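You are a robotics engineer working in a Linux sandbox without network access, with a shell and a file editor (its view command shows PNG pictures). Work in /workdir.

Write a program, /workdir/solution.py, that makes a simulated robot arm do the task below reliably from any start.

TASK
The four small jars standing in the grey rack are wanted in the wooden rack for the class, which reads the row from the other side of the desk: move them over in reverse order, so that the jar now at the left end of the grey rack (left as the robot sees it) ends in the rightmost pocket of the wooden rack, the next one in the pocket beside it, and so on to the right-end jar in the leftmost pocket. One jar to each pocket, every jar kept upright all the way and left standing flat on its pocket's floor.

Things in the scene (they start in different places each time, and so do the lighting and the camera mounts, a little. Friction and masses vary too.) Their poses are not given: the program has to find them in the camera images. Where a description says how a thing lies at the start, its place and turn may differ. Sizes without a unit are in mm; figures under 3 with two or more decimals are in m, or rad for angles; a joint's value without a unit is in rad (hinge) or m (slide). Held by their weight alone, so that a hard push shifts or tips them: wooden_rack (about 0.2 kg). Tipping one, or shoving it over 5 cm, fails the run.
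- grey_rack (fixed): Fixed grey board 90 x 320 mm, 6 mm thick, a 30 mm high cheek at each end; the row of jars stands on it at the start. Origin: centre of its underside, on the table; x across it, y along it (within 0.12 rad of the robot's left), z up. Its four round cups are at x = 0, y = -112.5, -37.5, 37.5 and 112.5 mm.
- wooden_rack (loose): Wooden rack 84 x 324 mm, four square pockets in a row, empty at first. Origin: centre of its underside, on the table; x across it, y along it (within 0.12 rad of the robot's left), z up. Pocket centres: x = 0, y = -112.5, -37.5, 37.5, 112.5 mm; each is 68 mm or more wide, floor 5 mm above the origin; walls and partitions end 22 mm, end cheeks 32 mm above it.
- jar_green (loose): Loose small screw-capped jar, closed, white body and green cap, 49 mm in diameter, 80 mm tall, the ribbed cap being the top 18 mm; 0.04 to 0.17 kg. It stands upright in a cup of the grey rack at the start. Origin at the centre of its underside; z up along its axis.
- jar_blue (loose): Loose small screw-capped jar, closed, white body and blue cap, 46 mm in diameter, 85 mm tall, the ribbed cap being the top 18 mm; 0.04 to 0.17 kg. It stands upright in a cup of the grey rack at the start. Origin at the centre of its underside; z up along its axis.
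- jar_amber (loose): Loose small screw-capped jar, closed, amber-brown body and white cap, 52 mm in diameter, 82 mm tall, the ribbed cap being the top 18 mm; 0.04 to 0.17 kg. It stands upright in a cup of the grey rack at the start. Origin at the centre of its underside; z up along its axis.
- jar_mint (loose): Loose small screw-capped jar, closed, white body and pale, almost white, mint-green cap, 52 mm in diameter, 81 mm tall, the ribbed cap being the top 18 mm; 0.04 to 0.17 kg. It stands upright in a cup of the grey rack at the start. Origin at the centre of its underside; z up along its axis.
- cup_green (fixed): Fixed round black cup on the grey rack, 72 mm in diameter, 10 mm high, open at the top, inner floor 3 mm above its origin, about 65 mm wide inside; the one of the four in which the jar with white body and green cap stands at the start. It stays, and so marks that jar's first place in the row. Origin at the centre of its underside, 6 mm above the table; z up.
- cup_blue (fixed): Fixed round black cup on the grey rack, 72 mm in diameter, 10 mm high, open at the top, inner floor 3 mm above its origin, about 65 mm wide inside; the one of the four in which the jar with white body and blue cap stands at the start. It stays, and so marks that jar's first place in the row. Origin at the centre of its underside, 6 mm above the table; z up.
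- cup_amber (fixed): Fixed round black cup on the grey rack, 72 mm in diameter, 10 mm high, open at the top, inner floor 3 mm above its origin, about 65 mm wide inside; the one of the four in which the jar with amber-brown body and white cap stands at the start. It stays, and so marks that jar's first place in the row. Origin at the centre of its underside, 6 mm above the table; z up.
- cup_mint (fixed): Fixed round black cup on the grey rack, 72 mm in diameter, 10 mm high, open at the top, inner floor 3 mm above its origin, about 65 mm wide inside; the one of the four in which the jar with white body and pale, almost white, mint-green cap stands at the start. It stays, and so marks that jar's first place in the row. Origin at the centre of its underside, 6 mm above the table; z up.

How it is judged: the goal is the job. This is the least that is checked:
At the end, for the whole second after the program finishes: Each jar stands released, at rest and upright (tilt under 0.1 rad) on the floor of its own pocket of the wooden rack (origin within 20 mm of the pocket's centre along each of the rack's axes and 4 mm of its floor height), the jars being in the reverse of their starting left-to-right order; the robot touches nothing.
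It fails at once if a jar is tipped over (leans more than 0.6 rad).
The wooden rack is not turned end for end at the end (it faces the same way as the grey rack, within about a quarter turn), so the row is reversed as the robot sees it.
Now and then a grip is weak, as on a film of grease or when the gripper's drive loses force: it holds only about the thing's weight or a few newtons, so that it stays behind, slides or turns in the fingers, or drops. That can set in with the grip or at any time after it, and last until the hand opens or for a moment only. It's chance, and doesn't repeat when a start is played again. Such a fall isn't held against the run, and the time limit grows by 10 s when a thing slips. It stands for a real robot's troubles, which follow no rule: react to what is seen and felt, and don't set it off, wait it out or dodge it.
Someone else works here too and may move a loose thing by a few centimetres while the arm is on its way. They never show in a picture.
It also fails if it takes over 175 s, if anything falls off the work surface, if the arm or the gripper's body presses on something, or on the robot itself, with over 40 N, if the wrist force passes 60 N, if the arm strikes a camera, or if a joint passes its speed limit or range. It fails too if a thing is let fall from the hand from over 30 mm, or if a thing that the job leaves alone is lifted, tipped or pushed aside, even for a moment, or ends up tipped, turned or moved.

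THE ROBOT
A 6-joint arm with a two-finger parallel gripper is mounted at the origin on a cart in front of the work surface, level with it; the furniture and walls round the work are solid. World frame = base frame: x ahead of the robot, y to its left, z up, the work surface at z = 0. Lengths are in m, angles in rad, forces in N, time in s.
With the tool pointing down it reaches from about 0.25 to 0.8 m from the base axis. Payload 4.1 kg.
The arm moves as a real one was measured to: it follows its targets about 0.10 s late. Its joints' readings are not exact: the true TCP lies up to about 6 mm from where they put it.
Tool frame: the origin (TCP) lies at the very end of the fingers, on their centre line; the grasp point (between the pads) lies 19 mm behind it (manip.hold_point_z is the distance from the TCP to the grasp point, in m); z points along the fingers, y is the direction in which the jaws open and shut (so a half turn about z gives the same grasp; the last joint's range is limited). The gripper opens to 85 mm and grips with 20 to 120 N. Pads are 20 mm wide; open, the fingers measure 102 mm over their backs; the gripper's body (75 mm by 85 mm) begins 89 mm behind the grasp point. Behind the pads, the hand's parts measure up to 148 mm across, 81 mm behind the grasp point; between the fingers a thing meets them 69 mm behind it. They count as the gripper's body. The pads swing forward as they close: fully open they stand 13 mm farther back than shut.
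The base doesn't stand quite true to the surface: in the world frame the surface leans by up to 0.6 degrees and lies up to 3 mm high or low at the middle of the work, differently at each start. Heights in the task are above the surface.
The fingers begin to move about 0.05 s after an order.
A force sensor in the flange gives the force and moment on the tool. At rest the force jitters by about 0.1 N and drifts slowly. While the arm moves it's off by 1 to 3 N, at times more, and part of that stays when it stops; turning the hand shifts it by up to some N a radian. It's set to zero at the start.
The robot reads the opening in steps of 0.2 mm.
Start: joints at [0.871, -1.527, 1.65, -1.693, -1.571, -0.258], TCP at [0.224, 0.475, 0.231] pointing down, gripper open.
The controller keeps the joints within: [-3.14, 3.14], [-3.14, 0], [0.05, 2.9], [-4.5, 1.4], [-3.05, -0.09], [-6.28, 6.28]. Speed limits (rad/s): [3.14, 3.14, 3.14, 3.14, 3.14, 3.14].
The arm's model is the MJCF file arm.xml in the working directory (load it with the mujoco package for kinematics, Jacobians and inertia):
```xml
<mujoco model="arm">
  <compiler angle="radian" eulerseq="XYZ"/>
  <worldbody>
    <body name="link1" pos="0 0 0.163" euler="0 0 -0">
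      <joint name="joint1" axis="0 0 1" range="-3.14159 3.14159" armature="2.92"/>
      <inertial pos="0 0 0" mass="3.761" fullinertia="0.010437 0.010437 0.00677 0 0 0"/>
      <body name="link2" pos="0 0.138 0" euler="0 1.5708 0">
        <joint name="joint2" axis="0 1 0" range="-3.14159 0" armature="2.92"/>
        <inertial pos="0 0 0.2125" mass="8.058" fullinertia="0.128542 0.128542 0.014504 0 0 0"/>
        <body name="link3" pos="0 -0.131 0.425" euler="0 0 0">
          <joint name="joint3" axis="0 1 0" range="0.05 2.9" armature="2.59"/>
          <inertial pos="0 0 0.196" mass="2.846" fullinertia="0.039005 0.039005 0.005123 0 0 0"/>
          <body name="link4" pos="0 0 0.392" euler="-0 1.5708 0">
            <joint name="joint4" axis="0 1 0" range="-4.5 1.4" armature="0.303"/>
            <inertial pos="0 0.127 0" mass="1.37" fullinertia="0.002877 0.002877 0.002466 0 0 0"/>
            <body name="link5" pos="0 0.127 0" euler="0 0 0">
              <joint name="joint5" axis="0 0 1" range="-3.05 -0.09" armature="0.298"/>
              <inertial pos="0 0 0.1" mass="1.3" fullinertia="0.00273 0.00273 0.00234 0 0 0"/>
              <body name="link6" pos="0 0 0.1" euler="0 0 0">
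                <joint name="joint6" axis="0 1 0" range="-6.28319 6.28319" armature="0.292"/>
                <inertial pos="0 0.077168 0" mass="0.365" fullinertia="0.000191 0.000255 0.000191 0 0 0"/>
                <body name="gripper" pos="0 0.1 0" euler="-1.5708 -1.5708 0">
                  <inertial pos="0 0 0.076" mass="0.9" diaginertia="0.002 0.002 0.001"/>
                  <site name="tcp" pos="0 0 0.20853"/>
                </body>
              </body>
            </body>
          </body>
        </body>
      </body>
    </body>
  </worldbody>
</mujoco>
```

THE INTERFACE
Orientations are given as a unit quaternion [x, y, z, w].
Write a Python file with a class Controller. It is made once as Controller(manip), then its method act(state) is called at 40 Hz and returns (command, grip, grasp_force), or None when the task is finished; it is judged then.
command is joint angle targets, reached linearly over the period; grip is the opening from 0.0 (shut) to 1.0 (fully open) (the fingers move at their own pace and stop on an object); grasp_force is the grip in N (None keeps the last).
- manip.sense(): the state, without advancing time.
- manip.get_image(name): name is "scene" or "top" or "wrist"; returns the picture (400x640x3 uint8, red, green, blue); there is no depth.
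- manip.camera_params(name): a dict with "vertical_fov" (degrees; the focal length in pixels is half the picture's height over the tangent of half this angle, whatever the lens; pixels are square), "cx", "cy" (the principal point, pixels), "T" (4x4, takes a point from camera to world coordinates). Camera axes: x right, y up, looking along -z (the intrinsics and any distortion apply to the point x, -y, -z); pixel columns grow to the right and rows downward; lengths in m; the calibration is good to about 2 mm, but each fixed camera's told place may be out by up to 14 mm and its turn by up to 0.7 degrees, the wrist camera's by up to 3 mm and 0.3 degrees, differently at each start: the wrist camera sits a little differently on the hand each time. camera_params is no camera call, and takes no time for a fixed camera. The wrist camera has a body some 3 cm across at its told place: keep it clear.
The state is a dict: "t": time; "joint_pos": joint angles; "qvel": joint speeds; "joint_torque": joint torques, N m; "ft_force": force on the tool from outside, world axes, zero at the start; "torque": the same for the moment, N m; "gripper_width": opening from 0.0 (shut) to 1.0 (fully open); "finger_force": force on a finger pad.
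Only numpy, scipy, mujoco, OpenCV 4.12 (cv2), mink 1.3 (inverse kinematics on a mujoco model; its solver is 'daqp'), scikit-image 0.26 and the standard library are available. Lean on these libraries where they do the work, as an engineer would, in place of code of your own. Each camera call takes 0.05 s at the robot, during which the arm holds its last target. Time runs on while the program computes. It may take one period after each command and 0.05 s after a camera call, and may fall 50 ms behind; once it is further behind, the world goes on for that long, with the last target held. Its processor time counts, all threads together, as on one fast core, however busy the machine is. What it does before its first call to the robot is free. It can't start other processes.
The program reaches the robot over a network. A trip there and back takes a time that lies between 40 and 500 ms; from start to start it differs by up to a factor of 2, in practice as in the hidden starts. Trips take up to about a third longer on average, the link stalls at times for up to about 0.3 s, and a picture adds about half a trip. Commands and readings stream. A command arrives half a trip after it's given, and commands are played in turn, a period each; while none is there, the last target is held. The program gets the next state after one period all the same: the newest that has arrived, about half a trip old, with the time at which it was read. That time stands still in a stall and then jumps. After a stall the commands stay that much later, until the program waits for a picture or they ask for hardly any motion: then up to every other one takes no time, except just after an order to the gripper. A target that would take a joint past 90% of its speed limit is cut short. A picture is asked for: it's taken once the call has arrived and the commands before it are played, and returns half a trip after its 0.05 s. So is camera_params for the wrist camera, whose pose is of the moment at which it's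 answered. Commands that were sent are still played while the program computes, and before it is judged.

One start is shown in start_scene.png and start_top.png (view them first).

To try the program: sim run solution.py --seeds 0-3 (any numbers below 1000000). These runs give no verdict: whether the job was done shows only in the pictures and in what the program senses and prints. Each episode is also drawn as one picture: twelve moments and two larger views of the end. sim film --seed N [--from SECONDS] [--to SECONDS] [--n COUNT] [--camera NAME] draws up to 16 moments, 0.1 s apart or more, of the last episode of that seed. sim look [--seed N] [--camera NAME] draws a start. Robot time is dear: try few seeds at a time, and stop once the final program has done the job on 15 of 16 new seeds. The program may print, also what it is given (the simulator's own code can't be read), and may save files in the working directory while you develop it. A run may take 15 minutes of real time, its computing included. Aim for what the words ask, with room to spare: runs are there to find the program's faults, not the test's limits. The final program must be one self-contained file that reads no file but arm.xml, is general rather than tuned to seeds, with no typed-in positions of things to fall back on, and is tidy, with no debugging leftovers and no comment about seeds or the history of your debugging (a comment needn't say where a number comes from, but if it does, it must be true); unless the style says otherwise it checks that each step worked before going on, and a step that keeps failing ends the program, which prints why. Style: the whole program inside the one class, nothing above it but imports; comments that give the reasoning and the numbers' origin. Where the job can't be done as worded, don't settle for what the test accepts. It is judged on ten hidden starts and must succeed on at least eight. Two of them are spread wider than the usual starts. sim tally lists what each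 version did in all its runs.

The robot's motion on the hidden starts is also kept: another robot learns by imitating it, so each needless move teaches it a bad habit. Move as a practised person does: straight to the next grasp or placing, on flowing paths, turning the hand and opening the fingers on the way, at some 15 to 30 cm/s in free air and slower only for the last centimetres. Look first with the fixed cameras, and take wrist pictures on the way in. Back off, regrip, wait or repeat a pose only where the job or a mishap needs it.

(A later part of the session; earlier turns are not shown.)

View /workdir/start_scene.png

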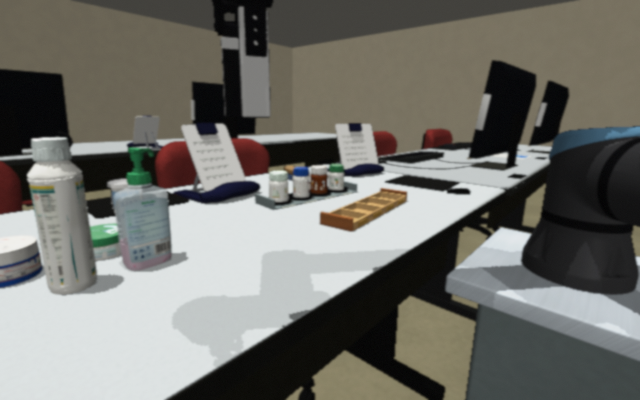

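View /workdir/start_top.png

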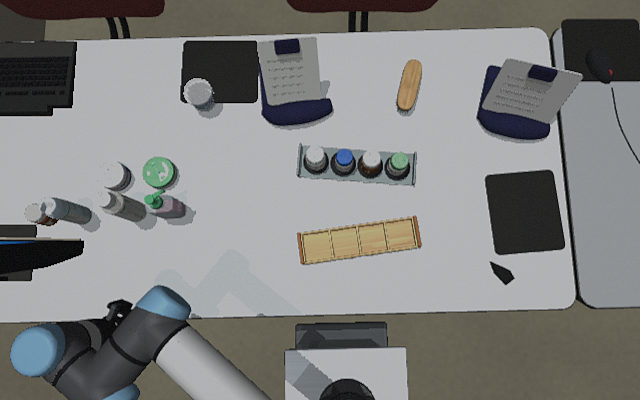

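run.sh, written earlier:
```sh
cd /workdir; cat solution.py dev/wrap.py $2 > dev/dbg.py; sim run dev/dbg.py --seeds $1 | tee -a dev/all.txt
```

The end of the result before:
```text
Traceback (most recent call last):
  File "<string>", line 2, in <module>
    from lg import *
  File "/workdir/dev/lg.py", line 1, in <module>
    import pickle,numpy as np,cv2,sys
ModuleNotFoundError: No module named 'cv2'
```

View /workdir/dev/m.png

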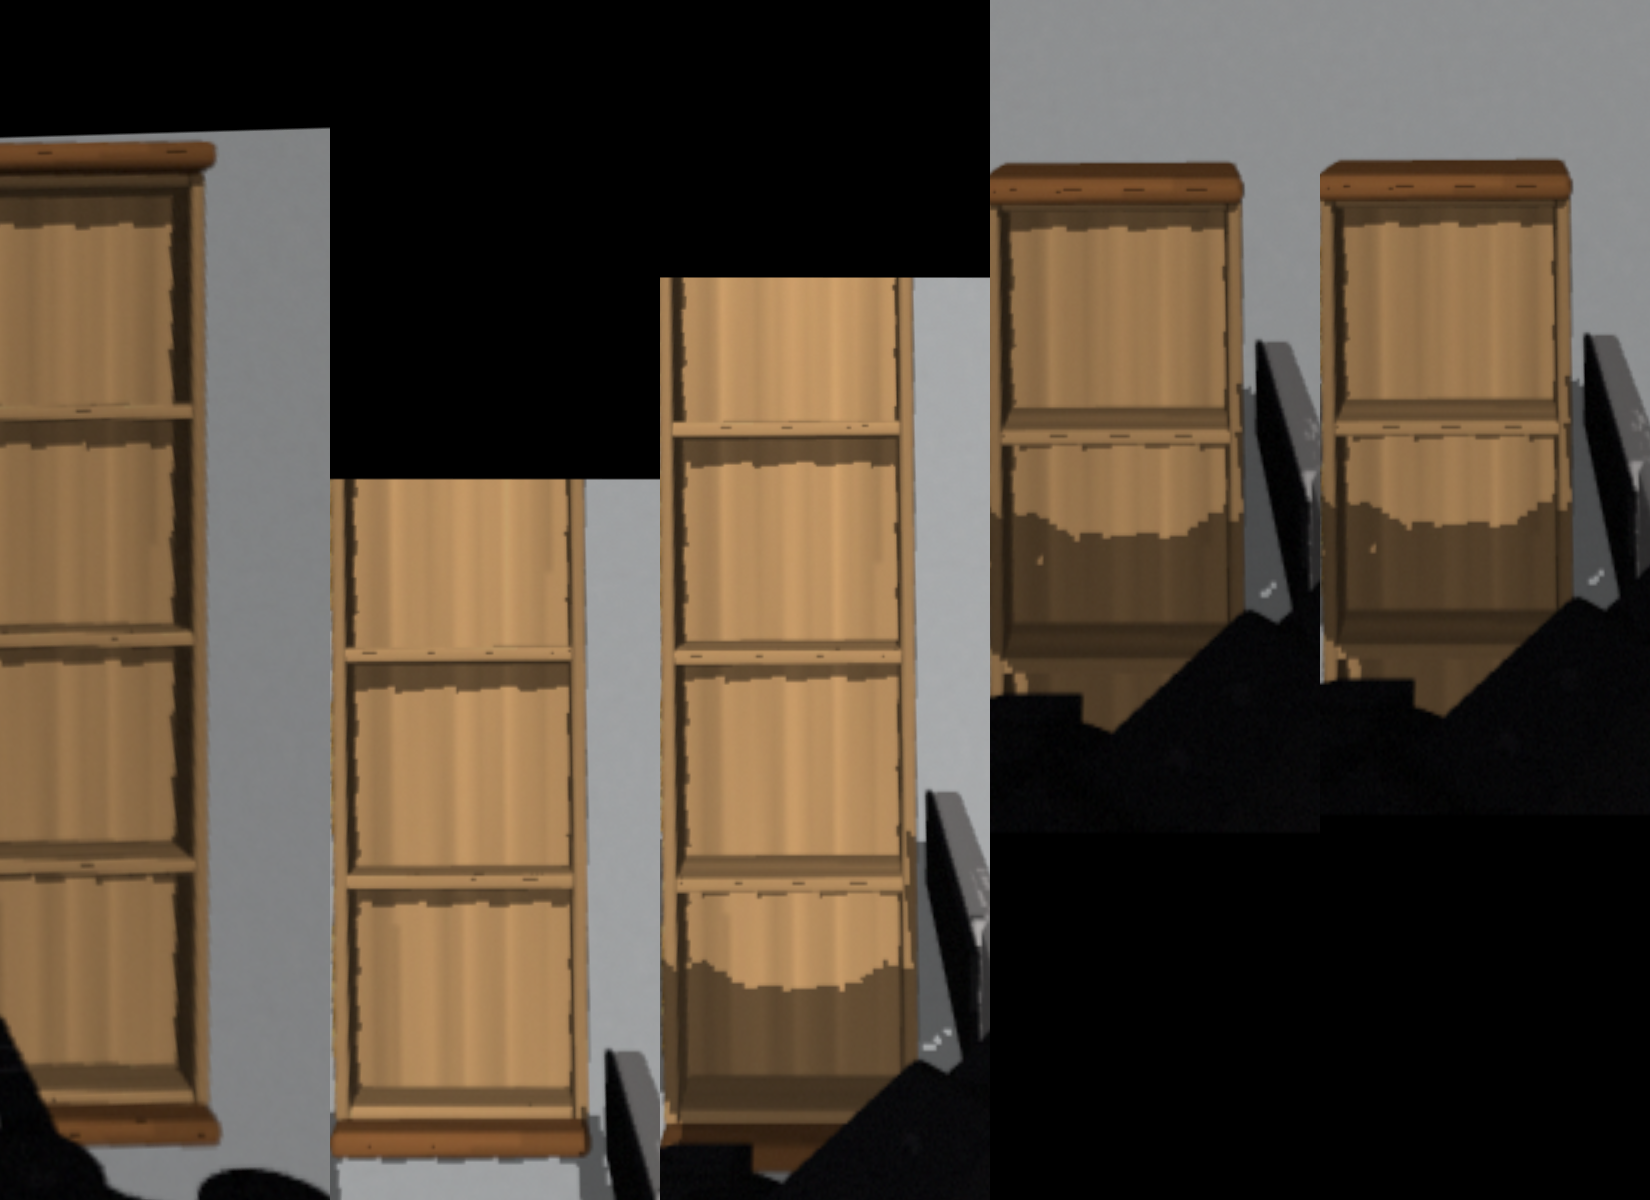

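```bash
cd /workdir; python -c "
from dev.lg import *
P,T=load(326692); trace(T,4,12.5,2); sheet([p['rgb'] for p in P[1:]])
for p in P: print(p['st']['t'],C._tool(p['st']['joint_pos'])[:3,3]-p['pos'])"
```

View /workdir/dev/m.png

```text
Traceback (most recent call last):
  File "<string>", line 3, in <module>
    P,T=load(326692); trace(T,4,12.5,2); sheet([p['rgb'] for p in P[1:]])
        ~~~~^^^^^^^^
  File "/workdir/dev/lg.py", line 8, in load
    while 1: a,b=pickle.load(f); P+=a; T+=b
                 ~~~~~~~~~~~^^^
_pickle.UnpicklingError: invalid load key, '\x09'.
```

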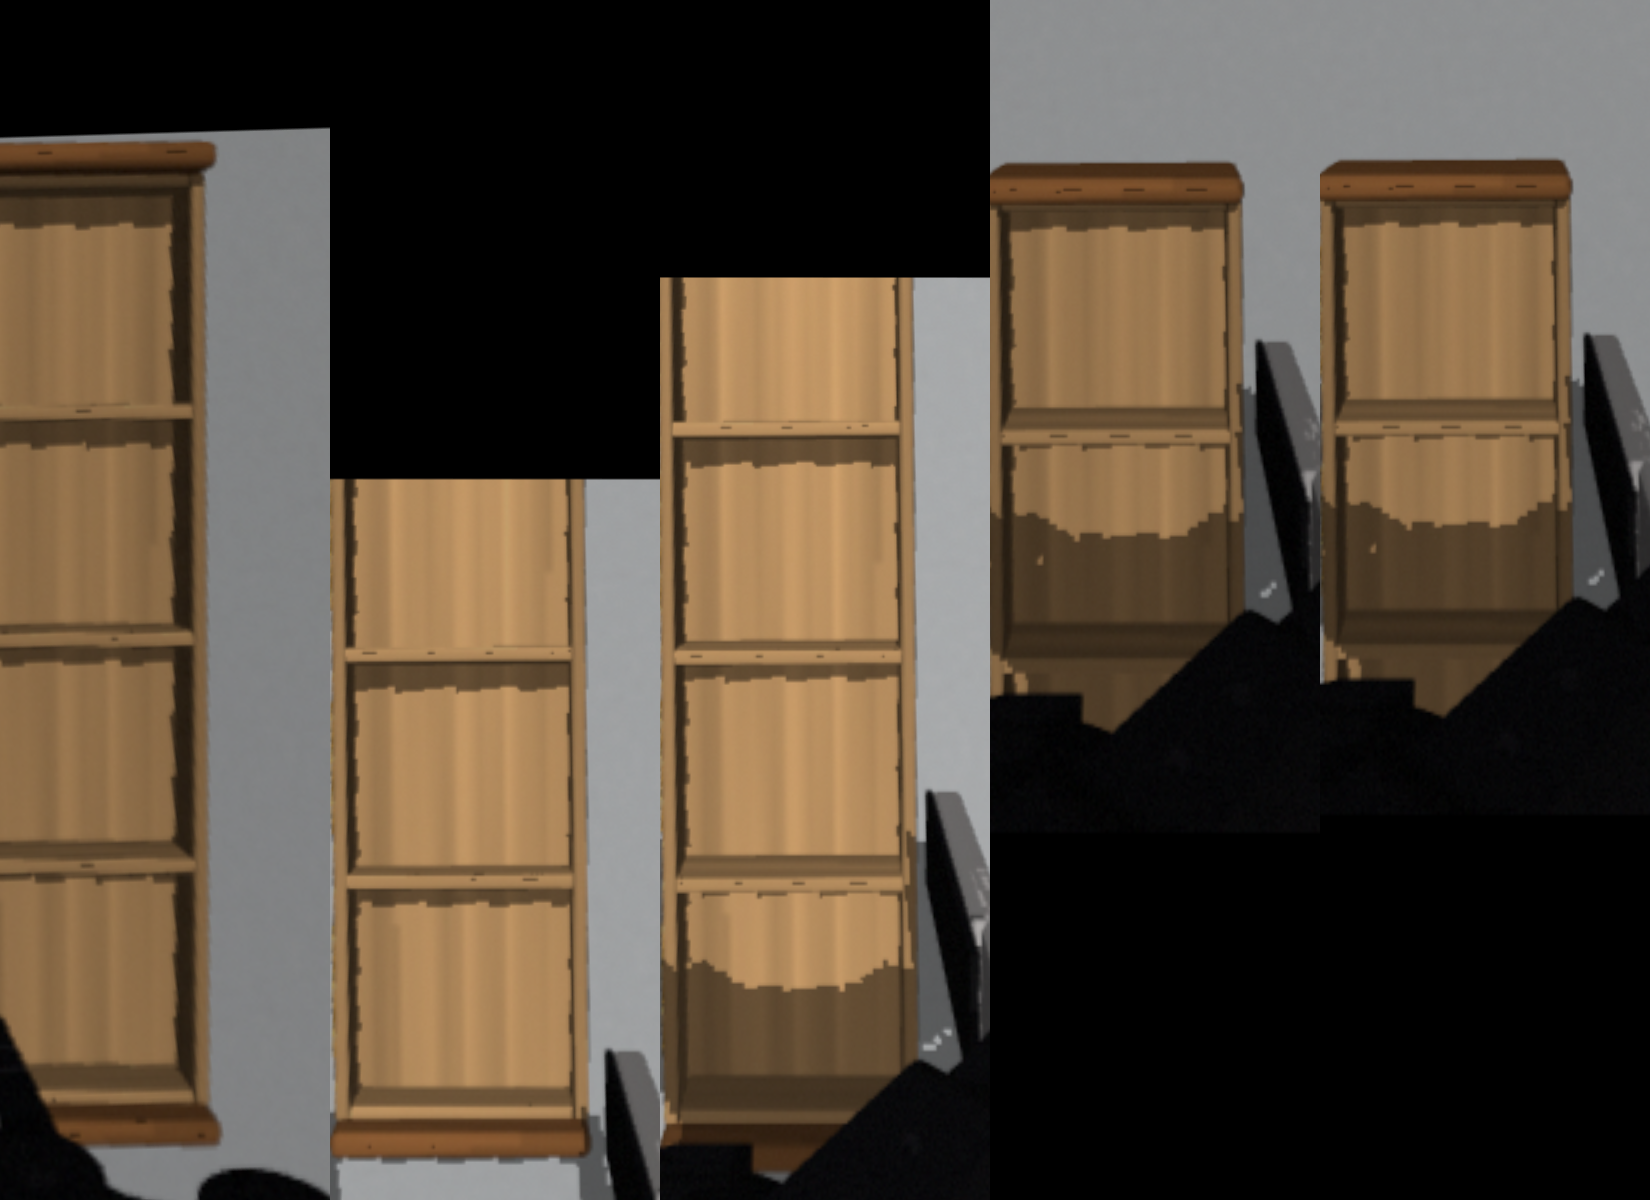

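```bash
cd /workdir; rm dev/log_326692.pkl; sim film --seed 2 --from 22.0 --to 24.4 --n 12 --camera wrist; sed -i 's/speed=0.01, until=lambda: self.state\["ft_force"\]\[2\] - f0 > 4/speed=0.007, until=lambda: self.state["ft_force"][2] - f0 > 3/; s/goal + 0.010 \* self.UP/goal + 0.002 * self.UP/' solution.py; bash dev/run.sh 4-5; ls -t pics | head -4
```

```text
picture: /workdir/pics/part_0_2.png
seed 4: ran (40.1 s, 0.58 s of it while the program computed)
  peaks (forces smoothed over 0.04 s; joint_speed as a share of its limit): {'wrist_N': 27.63, 'joint_speed': 0.28}
  printed:
    [ 0.518  0.101  0.    -0.1  ] 0.7477182745933533 [ 0.656  0.08   0.    -0.08 ] 0.9667533040046692
    dev/log_340523.pkl
    0 green jar [ 0.0125 -0.003   0.    ] 0.716729
     rack [37.3  9.3  0.8] [ 0.6697  0.0764  0.006  -0.077 ]
     rack [40.6  0.   8.5] [ 0.6706  0.0783  0.008  -0.081 ] held [0.0005 0.0005 0.0015] 0.72014195 45.4809718969555
     touch True [-0.0001 -0.     -0.0056]
    1 blue jar [-0.0015 -0.0005  0.    ] 0.7638728
     rack [46.9 12.4  0.1] [ 0.6675  0.0771  0.0075 -0.078 ]
     rack [42.   0.8  9.4] [ 0.6706  0.0783  0.0075 -0.083 ] held [ 0.     -0.0015 -0.0005] 0.69245595 43.2713700234192
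     touch True [ 0.      0.     -0.0073]
    2 white jar [-0.004   0.0005  0.    ] 0.6780484
     rack [48.   0.1 10. ] [ 0.6668  0.0782  0.006  -0.076 ]
     rack [36.9 12.   0.1] [ 0.6702  0.0764  0.0085 -0.079 ] held [ 0.0005 -0.0005 -0.    ] 0.72512656 48.242974238875874
     touch True [-0.0001 -0.     -0.0075]
    3 white jar [-0.0025 -0.004   0.    ] 0.6231489
     rack [29.1 11.   8.6] [ 0.6668  0.0777  0.006  -0.077 ]
     rack [18.3 10.7  0. ] [ 0.671   0.0768  0.008  -0.08  ] held [ 0.0005 -0.0005 -0.0015] 0.6008244 48.05884074941452
     touch True [ 0.     -0.     -0.0085]
    final [-0.0005  0.002  -0.    ] 0.7370453
    final [ 0.0005  0.002  -0.0005] 0.7152411
    final [-0.0013  0.0006  0.0005] 0.8004646
    final [ 0.0005 -0.0025 -0.    ] 0.7234456
seed 5: ran (39.86 s, 0.57 s of it while the program computed)
  peaks (forces smoothed over 0.04 s; joint_speed as a share of its limit): {'wrist_N': 31.69, 'joint_speed': 0.29}
  printed:
    [ 0.659 -0.016  0.    -0.06 ] 0.7022584080696106 [ 0.533  0.059  0.    -0.12 ] 0.9787284135818481
    dev/log_309925.pkl
    0 green jar [0.003  0.0035 0.    ] 0.7968277
     rack [53.5 12.3  4.5] [ 0.5368  0.0609  0.0025 -0.115 ]
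     rack [42.5  0.   4.7] [ 0.5368  0.0609  0.0025 -0.115 ] held [0.001  0.     0.0015] 0.78114635 45.84923887587822
     touch True [-0.0001  0.     -0.0033]
    1 blue jar [ 0.004 -0.005  0.   ] 0.77864695
     rack [58.2  6.6 11.7] [ 0.5377  0.0618  0.0035 -0.113 ]
     rack [50.4  0.  11.3] [ 0.5366  0.0614  0.005  -0.116 ] held [ 0.0025 -0.007   0.009 ] 0.4115875 0.0
     touch False [ 0.     -0.     -0.0098]
    2 white jar [ 0.0015 -0.001   0.    ] 0.706836
     rack [40.7  6.8 13.9] [ 0.5381  0.0612  0.003  -0.114 ]
     rack [35.5 11.8  0. ] [ 0.5362  0.0599  0.0055 -0.116 ] held [ 0.0015  0.     -0.001 ] 0.7032968 48.79537470725995
     touch True [-0.      0.     -0.0059]
    3 white jar [ 0.002  -0.0045  0.    ] 0.69802296
     rack [23.   9.7  8.5] [ 0.538   0.0598  0.0025 -0.118 ]
     rack [19.3 12.   0. ] [ 0.5365  0.0605  0.0065 -0.115 ] held [ 0.001  0.001 -0.001] 0.7397632 48.242974238875874
     touch True [ 0.0001 -0.     -0.0053]
    final [-0.0002 -0.0006 -0.004 ] 0.77265
    final [ 0.0196  0.0099 -0.0015] 0.48453203
    final [ 0.0002 -0.0005 -0.001 ] 0.7341588
    final [ 0.     -0.0035 -0.    ] 0.8248003
seed 4 drawn, picture: /workdir/pics/film_7_4.png
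seed 5 drawn, picture: /workdir/pics/film_7_5.png
2 run
film_7_5.png
film_7_4.png
part_0_2.png
film_5_3.png
```

```bash
cd /workdir; python -c "
from dev.lg import *
P,T=load(309925); sheet([p['rgb'] for p in P[1:]],name='dev/s5.png'); trace(T,4.5,17,3)
for p in P: print(p['st']['t'],C._tool(p['st']['joint_pos'])[:3,3]-p['pos'])"
```

View /workdir/dev/s5.png

View /workdir/pics/part_0_2.png

```text
4.567 cmd [668.7  99.8  52.2] at [667.7  98.2 109.7] F [-0.4 -0.   1.6] g 1.00 w 85.1 ff 0.0
4.650 cmd [668.7  99.8  51. ] at [668.1  98.9  97.8] F [0.3 0.3 0.3] g 1.00 w 85.1 ff 0.0
4.725 cmd [668.7  99.8  51. ] at [668.5  99.3  85.6] F [-0.3 -0.5  0.9] g 0.00 w 85.1 ff 0.0
4.792 cmd [668.7  99.8  51. ] at [668.7  99.6  74. ] F [-1.7 -1.1 -0.6] g 0.00 w 85.1 ff 0.0
4.867 cmd [668.7  99.8  51. ] at [668.6  99.8  62.5] F [-1.8  0.  -0.8] g 0.00 w 85.1 ff 0.0
4.950 cmd [668.7  99.8  51. ] at [668.4  99.8  54.4] F [-1.1  0.1 -0.8] g 0.00 w 85.1 ff 0.0
5.025 cmd [668.7  99.8  51. ] at [668.5  99.8  51.6] F [-0.4  0.2 -0.3] g 0.00 w 84.5 ff 0.0
5.100 cmd [668.7  99.8  51. ] at [668.7  99.8  51. ] F [-0.2  0.1 -0. ] g 0.00 w 74.2 ff 0.0
5.167 cmd [668.7  99.8  51. ] at [668.7  99.8  51. ] F [-0.3 -0.3  0.4] g 0.00 w 64.3 ff 0.0
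5.242 cmd [668.7  99.8  51. ] at [668.7  99.8  51. ] F [-0.4 -0.5  0.5] g 0.00 w 53.0 ff 0.0
5.308 cmd [668.7  99.8  51.1] at [669.   99.8  51.4] F [ 0.7 -0.3  0.8] g 0.00 w 45.8 ff 21.4
5.392 cmd [668.7  99.8  52.8] at [669.   99.8  51.4] F [ 0.1 -0.3  3. ] g 0.00 w 45.8 ff 21.7
5.467 cmd [668.7  99.8  58.6] at [669.   99.8  51.4] F [-0.1 -0.6  3.2] g 0.00 w 45.8 ff 21.7
5.533 cmd [668.7  99.8  69.6] at [669.   99.8  51.4] F [ 0.1 -0.6  3. ] g 0.00 w 45.8 ff 21.7
5.625 cmd [668.7  99.8  84.3] at [669.   99.8  51.4] F [-0.  -0.5  3.1] g 0.00 w 45.8 ff 21.7
5.692 cmd [668.7  99.8  97.6] at [668.9  99.7  51.5] F [ 0.  -0.6  0.1] g 0.00 w 45.8 ff 21.5
5.775 cmd [665.3  99.8 107.3] at [668.5  99.8  52.7] F [-0.3 -0.3 -1.7] g 0.00 w 45.8 ff 21.4
5.833 cmd [654.   99.8 113.4] at [668.4  99.8  56.2] F [-0.8 -1.  -1.6] g 0.00 w 45.8 ff 21.4
5.925 cmd [636.6  99.8 116.2] at [668.4  99.8  67.7] F [-1.1 -1.1 -2.3] g 0.00 w 45.8 ff 21.4
5.992 cmd [617.7  99.2 116.4] at [668.6  99.8  79.7] F [-0.6 -1.1 -0.5] g 0.00 w 45.8 ff 21.4
6.075 cmd [601.7  92.5 115.8] at [668.7  99.8  94.8] F [ 0.2 -1.2  0.1] g 0.00 w 45.8 ff 21.4
6.150 cmd [589.3  78.4 114.5] at [665.2  99.7 105. ] F [ 1.1 -0.2 -0.7] g 0.00 w 45.8 ff 21.4
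6.200 cmd [581.1  59.4 112.7] at [659.7  99.7 109.9] F [ 0.4 -1.1 -0.3] g 0.00 w 45.8 ff 21.4
6.292 cmd [576.5  39.  110.9] at [643.1  99.7 114.8] F [-0.5 -0.3 -1.3] g 0.00 w 45.8 ff 21.4
6.367 cmd [573.9  18.3 108.9] at [625.3  99.2 116.1] F [-0.   0.8 -1.6] g 0.00 w 45.8 ff 21.4
6.442 cmd [570.3  -2.3 107. ] at [608.5  94.7 116.1] F [-0.   1.7 -1.6] g 0.00 w 45.8 ff 21.4
6.517 cmd [563.8 -22.1 105.2] at [594.7  83.6 115.1] F [-0.7  0.5 -1.8] g 0.00 w 45.8 ff 21.4
6.592 cmd [553.2 -38.5 103.7] at [584.9  66.8 113.5] F [-1.5  1.4 -0.9] g 0.00 w 45.8 ff 21.4
6.675 cmd [540.7 -47.5 102.8] at [578.3  45.  111.5] F [-0.1  0.1 -0.2] g 0.00 w 45.8 ff 21.4
6.750 cmd [530.7 -50.4 102.5] at [574.9  24.4 109.6] F [ 0.  -2.1 -0.7] g 0.00 w 45.8 ff 21.4
6.808 cmd [525.5 -50.8 102.5] at [572.3   8.3 108. ] F [-0.6  0.2 -0.8] g 0.00 w 45.8 ff 21.4
6.892 cmd [524.  -50.9 102.5] at [566.2 -14.  105.8] F [ 0.8  0.  -2.3] g 0.00 w 45.8 ff 21.4
6.933 cmd [523.9 -50.9 102.5] at [561.7 -24.3 104.9] F [ 0.6 -0.9 -2.4] g 0.00 w 45.8 ff 21.4
7.567 cmd [523.9 -50.9 101.7] at [523.8 -50.8 102.4] F [-0.3 -0.6 -1.2] g 0.00 w 45.8 ff 21.4
7.650 cmd [523.6 -50.9  97.5] at [523.8 -50.8 102.4] F [-0.2 -0.5 -1.1] g 0.00 w 45.8 ff 21.4
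7.717 cmd [523.3 -50.9  89.5] at [523.8 -50.9 102.4] F [-0.4 -0.4 -1.5] g 0.00 w 45.8 ff 21.4
7.792 cmd [523.1 -50.9  80.5] at [523.8 -50.8 102.4] F [-0.3 -0.7 -1. ] g 0.00 w 45.8 ff 21.4
7.875 cmd [523.  -50.9  71.5] at [523.9 -50.8 102.3] F [-0.2 -0.8 -0.9] g 0.00 w 45.8 ff 21.4
7.933 cmd [522.9 -50.9  62.5] at [523.9 -50.9 101.7] F [ 0.1 -0.6 -0.7] g 0.00 w 45.8 ff 21.4
8.025 cmd [522.9 -50.9  54.7] at [523.8 -50.9  97.1] F [0.2 0.3 0.4] g 0.00 w 45.8 ff 21.4
8.083 cmd [522.9 -50.9  50.7] at [523.5 -50.9  92.1] F [-0.1 -0.8 -0.3] g 0.00 w 45.8 ff 21.4
8.175 cmd [522.9 -50.9  50. ] at [523.3 -50.9  82.9] F [-0.2 -0.9 -0.5] g 0.00 w 45.8 ff 21.4
8.242 cmd [522.9 -50.9  49.8] at [523.1 -50.9  75.1] F [-0.2  0.  -1.3] g 0.00 w 45.8 ff 21.4
8.283 cmd [522.9 -50.9  49.4] at [523.  -50.8  70.1] F [-0.4 -0.5 -1.1] g 0.00 w 45.8 ff 21.4
8.400 cmd [522.9 -50.9  48.9] at [522.8 -50.8  57.1] F [-0.3 -0.2 -2.3] g 0.00 w 45.8 ff 21.4
8.475 cmd [522.9 -50.9  48.3] at [522.6 -50.8  52.1] F [ 0.1 -0.1 -1.3] g 0.00 w 45.8 ff 21.4
8.542 cmd [522.9 -50.9  47.8] at [522.7 -50.8  50.4] F [-0.3  0.  -1. ] g 0.00 w 45.8 ff 21.4
8.617 cmd [522.9 -50.9  47.3] at [522.8 -50.8  49.8] F [-0.3 -0.1 -0.8] g 0.00 w 45.8 ff 21.4
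8.700 cmd [522.9 -50.9  46.8] at [522.8 -50.8  49.4] F [ 0.1 -0.6 -0.6] g 0.00 w 45.8 ff 21.4
8.775 cmd [522.9 -50.9  46.2] at [522.8 -50.8  48.9] F [-0.1 -0.5 -0.5] g 0.00 w 45.8 ff 21.4
8.850 cmd [522.9 -50.9  45.7] at [522.8 -50.8  48.4] F [-0.5 -0.9 -0.3] g 0.00 w 45.8 ff 21.4
8.908 cmd [522.9 -50.9  45.2] at [522.8 -50.8  48. ] F [-0.6 -0.8 -0.8] g 0.00 w 45.8 ff 21.4
8.958 cmd [522.9 -50.9  44.7] at [522.8 -50.8  47.7] F [-0.7 -0.5 -0.4] g 0.00 w 45.8 ff 21.4
9.075 cmd [522.9 -50.9  44.1] at [522.8 -50.8  46.8] F [-0.4 -0.5 -0.6] g 0.00 w 45.8 ff 21.4
9.142 cmd [522.9 -50.9  43.6] at [522.8 -50.9  46.3] F [-0.3 -0.5 -0.4] g 0.00 w 45.8 ff 21.4
9.217 cmd [522.9 -50.9  43.1] at [522.8 -50.8  45.8] F [-0.3 -0.4 -0.6] g 0.00 w 45.8 ff 21.4
9.292 cmd [522.9 -50.9  42.6] at [522.8 -50.9  45.3] F [-0.2 -0.7 -0.4] g 0.00 w 45.8 ff 21.4
9.367 cmd [522.9 -50.9  42. ] at [522.8 -50.8  44.8] F [-0.3 -0.4 -0.2] g 0.00 w 45.8 ff 21.4
9.442 cmd [522.9 -50.9  42.7] at [523.1 -50.9  44.6] F [-2.1  0.1  9.3] g 0.00 w 45.8 ff 22.1
9.525 cmd [522.9 -50.8  44.3] at [523.4 -51.   44.5] F [-3.4  0.1 16.2] g 0.00 w 45.8 ff 22.6
9.592 cmd [522.8 -50.8  44.7] at [523.6 -51.1  44.4] F [-4.4  0.4 22.3] g 0.00 w 45.8 ff 23.0
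9.675 cmd [522.8 -50.8  44.7] at [523.9 -51.3  44.3] F [-5.3  1.3 29. ] g 1.00 w 45.8 ff 23.6
9.733 cmd [522.8 -50.8  44.7] at [524.1 -51.3  44.2] F [-5.8  1.3 32.8] g 1.00 w 45.8 ff 23.9
9.800 cmd [522.8 -50.8  44.7] at [524.1 -51.3  44.3] F [-3.2  0.4 24.2] g 1.00 w 45.8 ff 23.2
9.900 cmd [522.8 -50.8  44.7] at [523.5 -51.1  44.7] F [-0.1 -0.2  2.6] g 1.00 w 45.8 ff 21.6
9.975 cmd [522.8 -50.8  44.7] at [523.  -50.9  44.7] F [-0.4 -0.3 -0.9] g 1.00 w 47.3 ff 6.3
10.033 cmd [522.8 -50.8  44.7] at [522.9 -50.8  44.7] F [-0.2 -0.7  0.1] g 1.00 w 55.4 ff 0.0
10.117 cmd [522.8 -50.8  45.7] at [522.9 -50.9  44.7] F [ 0.  -0.6  0.1] g 1.00 w 67.9 ff 0.0
10.183 cmd [522.8 -50.8  49.9] at [522.9 -50.8  44.7] F [ 0.2 -0.6  0.1] g 1.00 w 77.9 ff 0.0
10.275 cmd [522.8 -50.8  59. ] at [522.9 -50.8  44.7] F [-0.2 -0.5 -0.4] g 1.00 w 84.9 ff 0.0
10.350 cmd [522.8 -50.8  73.4] at [522.8 -50.8  44.7] F [-0.1 -0.5 -0.1] g 1.00 w 85.1 ff 0.0
10.425 cmd [522.8 -50.8  91.9] at [522.8 -50.8  44.7] F [ 0.  -0.4 -0.4] g 1.00 w 85.1 ff 0.0
10.492 cmd [522.8 -50.8 109.9] at [522.8 -50.8  45.3] F [-0.3 -0.  -0.8] g 1.00 w 85.1 ff 0.0
10.558 cmd [523.5 -50.5 123.3] at [522.7 -50.8  47.8] F [-0.7 -0.8 -0.7] g 1.00 w 85.1 ff 0.0
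10.633 cmd [529.7 -47.1 131.8] at [522.6 -50.8  54.5] F [-0.1 -0.  -1.4] g 1.00 w 85.1 ff 0.0
10.725 cmd [541.9 -40.7 134.9] at [522.6 -50.8  69.4] F [ 0.5 -0.1 -1.3] g 1.00 w 85.1 ff 0.0
10.800 cmd [558.4 -31.8 134.4] at [522.8 -50.8  86.5] F [ 0.7 -0.2 -0.8] g 1.00 w 85.1 ff 0.0
10.875 cmd [576.7 -22.  133.2] at [523.1 -50.9 104.3] F [-0.6 -1.1  0.3] g 1.00 w 85.1 ff 0.0
10.950 cmd [595.1 -12.1 131.6] at [524.  -50.5 119. ] F [-1.3 -0.5  0.9] g 1.00 w 85.1 ff 0.0
11.017 cmd [613.6  -2.2 129.9] at [528.1 -48.3 128. ] F [-2.3 -1.4  2. ] g 1.00 w 85.1 ff 0.0
11.092 cmd [631.3   7.3 128.3] at [537.9 -43.2 133.6] F [-1.3 -0.7  1.4] g 1.00 w 85.1 ff 0.0
11.150 cmd [646.   15.2 126.8] at [548.8 -37.4 134.8] F [-0.6 -0.7  0.1] g 1.00 w 85.1 ff 0.0
11.242 cmd [656.3  20.7 125.8] at [569.6 -26.2 134. ] F [-0.3 -0.4 -0.4] g 1.00 w 85.1 ff 0.0
11.317 cmd [661.7  23.6 125.3] at [587.8 -16.4 132.5] F [-0.8  0.1 -0.3] g 1.00 w 85.1 ff 0.0
11.392 cmd [663.9  24.7 125. ] at [606.2  -6.5 130.8] F [-1.  -0.1 -0.2] g 1.00 w 85.1 ff 0.0
11.475 cmd [664.2  24.9 125. ] at [626.    4.2 129. ] F [-1.7 -0.   0.6] g 1.00 w 85.1 ff 0.0
12.075 cmd [664.3  24.9 124.7] at [664.2  24.9 125. ] F [-0.9 -0.6 -0.1] g 1.00 w 85.1 ff 0.0
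12.142 cmd [664.9  24.1 122.1] at [664.3  24.9 125. ] F [-1.1 -0.8  0.1] g 1.00 w 85.1 ff 0.0
12.225 cmd [666.   22.7 114.7] at [664.3  24.9 125. ] F [-0.7 -0.7  0. ] g 1.00 w 85.1 ff 0.0
12.300 cmd [667.   21.4 103. ] at [664.2  24.9 125. ] F [-1.  -0.6 -0.2] g 1.00 w 85.1 ff 0.0
12.350 cmd [667.7  20.6  89.6] at [664.3  24.9 125. ] F [-1.  -0.7 -0.3] g 1.00 w 85.1 ff 0.0
12.450 cmd [668.1  20.1  76.2] at [664.5  24.7 124.4] F [-0.7 -0.8  0.2] g 1.00 w 85.1 ff 0.0
12.517 cmd [668.2  20.   65. ] at [665.2  24.1 121.8] F [-1.1 -0.8  1.2] g 1.00 w 85.1 ff 0.0
12.600 cmd [668.2  19.9  58.3] at [666.2  22.7 114.1] F [-0.5 -0.3  1.3] g 1.00 w 85.1 ff 0.0
12.658 cmd [668.2  19.9  56.2] at [667.   21.8 106.1] F [ 0.1 -1.3  0.7] g 1.00 w 85.1 ff 0.0
12.742 cmd [668.2  19.9  56. ] at [667.8  20.8  92. ] F [0.  0.  0.3] g 0.00 w 85.1 ff 0.0
12.825 cmd [668.2  19.9  56. ] at [668.1  20.2  77.4] F [-0.1 -0.5 -0.3] g 0.00 w 85.1 ff 0.0
12.892 cmd [668.2  19.9  56. ] at [668.1  20.   67.4] F [-0.4 -1.1 -0.9] g 0.00 w 85.1 ff 0.0
12.967 cmd [668.2  19.9  56. ] at [668.   20.   59.9] F [-0.9 -1.1 -1. ] g 0.00 w 85.1 ff 0.0
13.042 cmd [668.2  19.9  56. ] at [668.   19.9  56.7] F [-0.8 -0.6 -0.4] g 0.00 w 85.1 ff 0.0
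13.117 cmd [668.2  19.9  56. ] at [668.1  19.9  56. ] F [-0.6 -0.7 -0.4] g 0.00 w 79.2 ff 0.0
13.183 cmd [668.2  19.9  56. ] at [668.2  19.9  56. ] F [-0.5 -1.  -0.3] g 0.00 w 69.2 ff 0.0
13.267 cmd [668.2  19.9  56. ] at [668.3  19.9  56. ] F [-0.6 -0.8 -0.1] g 0.00 w 56.7 ff 0.0
13.325 cmd [668.2  19.9  56. ] at [668.2  19.9  56. ] F [-2.1 -0.7 -0.3] g 0.00 w 48.1 ff 0.2
13.417 cmd [668.2  19.9  56.4] at [668.4  19.9  56.2] F [-0.7 -0.8  1.8] g 0.00 w 43.3 ff 21.2
13.500 cmd [668.2  19.9  59.2] at [668.4  19.9  56.2] F [-0.7 -0.8  1.9] g 0.00 w 43.3 ff 21.2
13.567 cmd [668.2  19.9  66.7] at [668.4  19.9  56.2] F [-0.6 -0.6  1.7] g 0.00 w 43.3 ff 20.9
13.650 cmd [668.2  19.9  79.3] at [668.3  20.   56.1] F [-0.4 -0.8  0.4] g 0.00 w 44.0 ff 5.2
13.708 cmd [668.2  19.9  95.4] at [668.3  19.9  56.1] F [-0.5 -0.8  0.2] g 0.00 w 44.0 ff 3.7
13.792 cmd [667.7  19.9 109.5] at [668.2  20.   56.3] F [-0.6 -1.  -0.8] g 0.00 w 44.0 ff 3.5
13.875 cmd [661.3  19.9 118.7] at [668.1  20.   58.5] F [-0.7 -1.3 -1.3] g 0.00 w 44.0 ff 3.3
13.942 cmd [648.2  19.9 122.4] at [668.   19.9  63.7] F [-0.3 -0.8 -1.9] g 0.00 w 44.0 ff 3.0
14.017 cmd [629.9  20.2 121.8] at [668.   20.   74.3] F [-0.2 -0.5 -1.6] g 0.00 w 44.0 ff 2.5
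14.092 cmd [609.5  21.4 118.1] at [668.1  19.9  88.8] F [-1.8 -0.4 -0.5] g 0.00 w 43.8 ff 3.2
14.167 cmd [589.4  23.2 112.5] at [667.9  19.9 103.6] F [-0.7 -0.1  1.3] g 0.00 w 34.2 ff 0.0
14.250 cmd [569.5  24.1 109.8] at [662.8  19.8 115.6] F [ 2.3 -0.5  0.3] g 0.00 w 14.2 ff 0.0
14.308 cmd [553.2  24.4 108.8] at [654.7  19.8 120.2] F [1.7 0.1 1.1] g 0.00 w 1.3 ff 0.0
14.400 cmd [541.8  24.5 108.6] at [635.1  20.  121.7] F [ 1.5 -1.5  1.8] g 0.00 w 0.0 ff 0.0
14.475 cmd [535.7  24.5 108.5] at [615.7  21.  119.1] F [ 0.3 -1.   0.4] g 0.00 w 0.0 ff 0.0
14.542 cmd [533.7  24.5 108.5] at [597.7  22.4 114.8] F [-0.5 -1.1  0.9] g 0.00 w 0.0 ff 0.0
14.625 cmd [533.4  24.5 108.5] at [575.5  23.7 110.9] F [ 0.2 -0.6  0.2] g 0.00 w 0.0 ff 0.0
15.233 cmd [533.4  24.6 108.2] at [533.4  24.5 108.5] F [-0.4 -0.6  0.2] g 0.00 w 0.0 ff 0.0
15.258 cmd [533.   25.4 105.6] at [533.5  24.6 108.5] F [-0.6 -0.7  0.1] g 0.00 w 0.0 ff 0.0
15.375 cmd [532.   27.1  98.8] at [533.4  24.5 108.5] F [-0.4 -0.7 -0. ] g 0.00 w 0.0 ff 0.0
15.458 cmd [531.2  28.7  90.1] at [533.5  24.5 108.5] F [-0.5 -0.7  0.2] g 0.00 w 0.0 ff 0.0
15.517 cmd [530.6  29.8  81.2] at [533.5  24.6 108.5] F [-0.7 -0.6  0.2] g 0.00 w 0.0 ff 0.0
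15.600 cmd [530.2  30.5  72.3] at [533.4  24.7 108.3] F [-0.3 -0.2  0. ] g 0.00 w 0.0 ff 0.0
15.667 cmd [529.9  30.9  63.3] at [533.3  25.1 106.8] F [-0.  -1.5  0.8] g 0.00 w 0.0 ff 0.0
15.733 cmd [529.8  31.1  55.2] at [532.8  26.1 102.8] F [-0.4 -0.7  0.5] g 0.00 w 0.0 ff 0.0
15.825 cmd [529.8  31.2  50.9] at [531.7  28.   93.6] F [-0.1 -1.2  0.5] g 0.00 w 0.0 ff 0.0
15.908 cmd [529.8  31.2  50. ] at [530.9  29.4  83.8] F [-1.3 -1.   0.3] g 0.00 w 0.0 ff 0.0
15.975 cmd [529.8  31.2  49.9] at [530.4  30.1  76.4] F [-1.  -1.3  0.9] g 0.00 w 0.0 ff 0.0
16.017 cmd [529.8  31.2  49.6] at [530.3  30.5  71.7] F [-0.5 -0.7  0.5] g 0.00 w 0.0 ff 0.0
16.125 cmd [529.8  31.2  49. ] at [529.9  31.   59.4] F [ 0.2 -1.3  0.6] g 0.00 w 0.0 ff 0.0
16.192 cmd [529.8  31.2  48.5] at [529.6  31.2  53.8] F [-0.4 -0.6 -1.1] g 0.00 w 0.0 ff 0.0
16.283 cmd [529.8  31.2  48. ] at [529.6  31.2  50.5] F [-0.3 -0.5  0.1] g 0.00 w 0.0 ff 0.0
16.342 cmd [529.8  31.2  47.5] at [529.7  31.2  50. ] F [-0.3 -0.9  0.2] g 0.00 w 0.0 ff 0.0
16.425 cmd [529.8  31.2  46.9] at [529.8  31.2  49.6] F [-0.  -0.9  0.3] g 0.00 w 0.0 ff 0.0
16.500 cmd [529.8  31.2  46.4] at [529.8  31.2  49.1] F [ 0.1 -0.8  0.5] g 0.00 w 0.0 ff 0.0
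16.575 cmd [529.8  31.2  45.9] at [529.8  31.2  48.7] F [ 0.2 -0.4  0. ] g 0.00 w 0.0 ff 0.0
16.658 cmd [529.8  31.2  45.4] at [529.8  31.2  48.1] F [-0.6 -0.4  0.7] g 0.00 w 0.0 ff 0.0
16.725 cmd [529.8  31.2  44.8] at [529.8  31.2  47.6] F [-0.3 -0.5  0.5] g 0.00 w 0.0 ff 0.0
16.792 cmd [529.8  31.2  44.3] at [529.8  31.2  47.2] F [-0.6 -0.8  1.2] g 0.00 w 0.0 ff 0.0
16.883 cmd [529.8  31.2  43.8] at [529.8  31.2  46.5] F [-0.5 -0.7  0.6] g 0.00 w 0.0 ff 0.0
16.950 cmd [529.8  31.2  43.3] at [529.8  31.1  46. ] F [-0.7 -0.7  0.6] g 0.00 w 0.0 ff 0.0
0.575 [ 0. -0. -0.]
3.9167 [ 0. -0. -0.]
7.45 [-0.0001  0.     -0.0001]
11.9833 [-0.  0. -0.]
15.1333 [0. 0. 0.]
20.9417 [ 0.  0. -0.]
24.4333 [-0.  0. -0.]
29.5583 [-0. -0. -0.]
33.5917 [-0.0001 -0.     -0.0001]
38.425 [ 0. -0.  0.]
```

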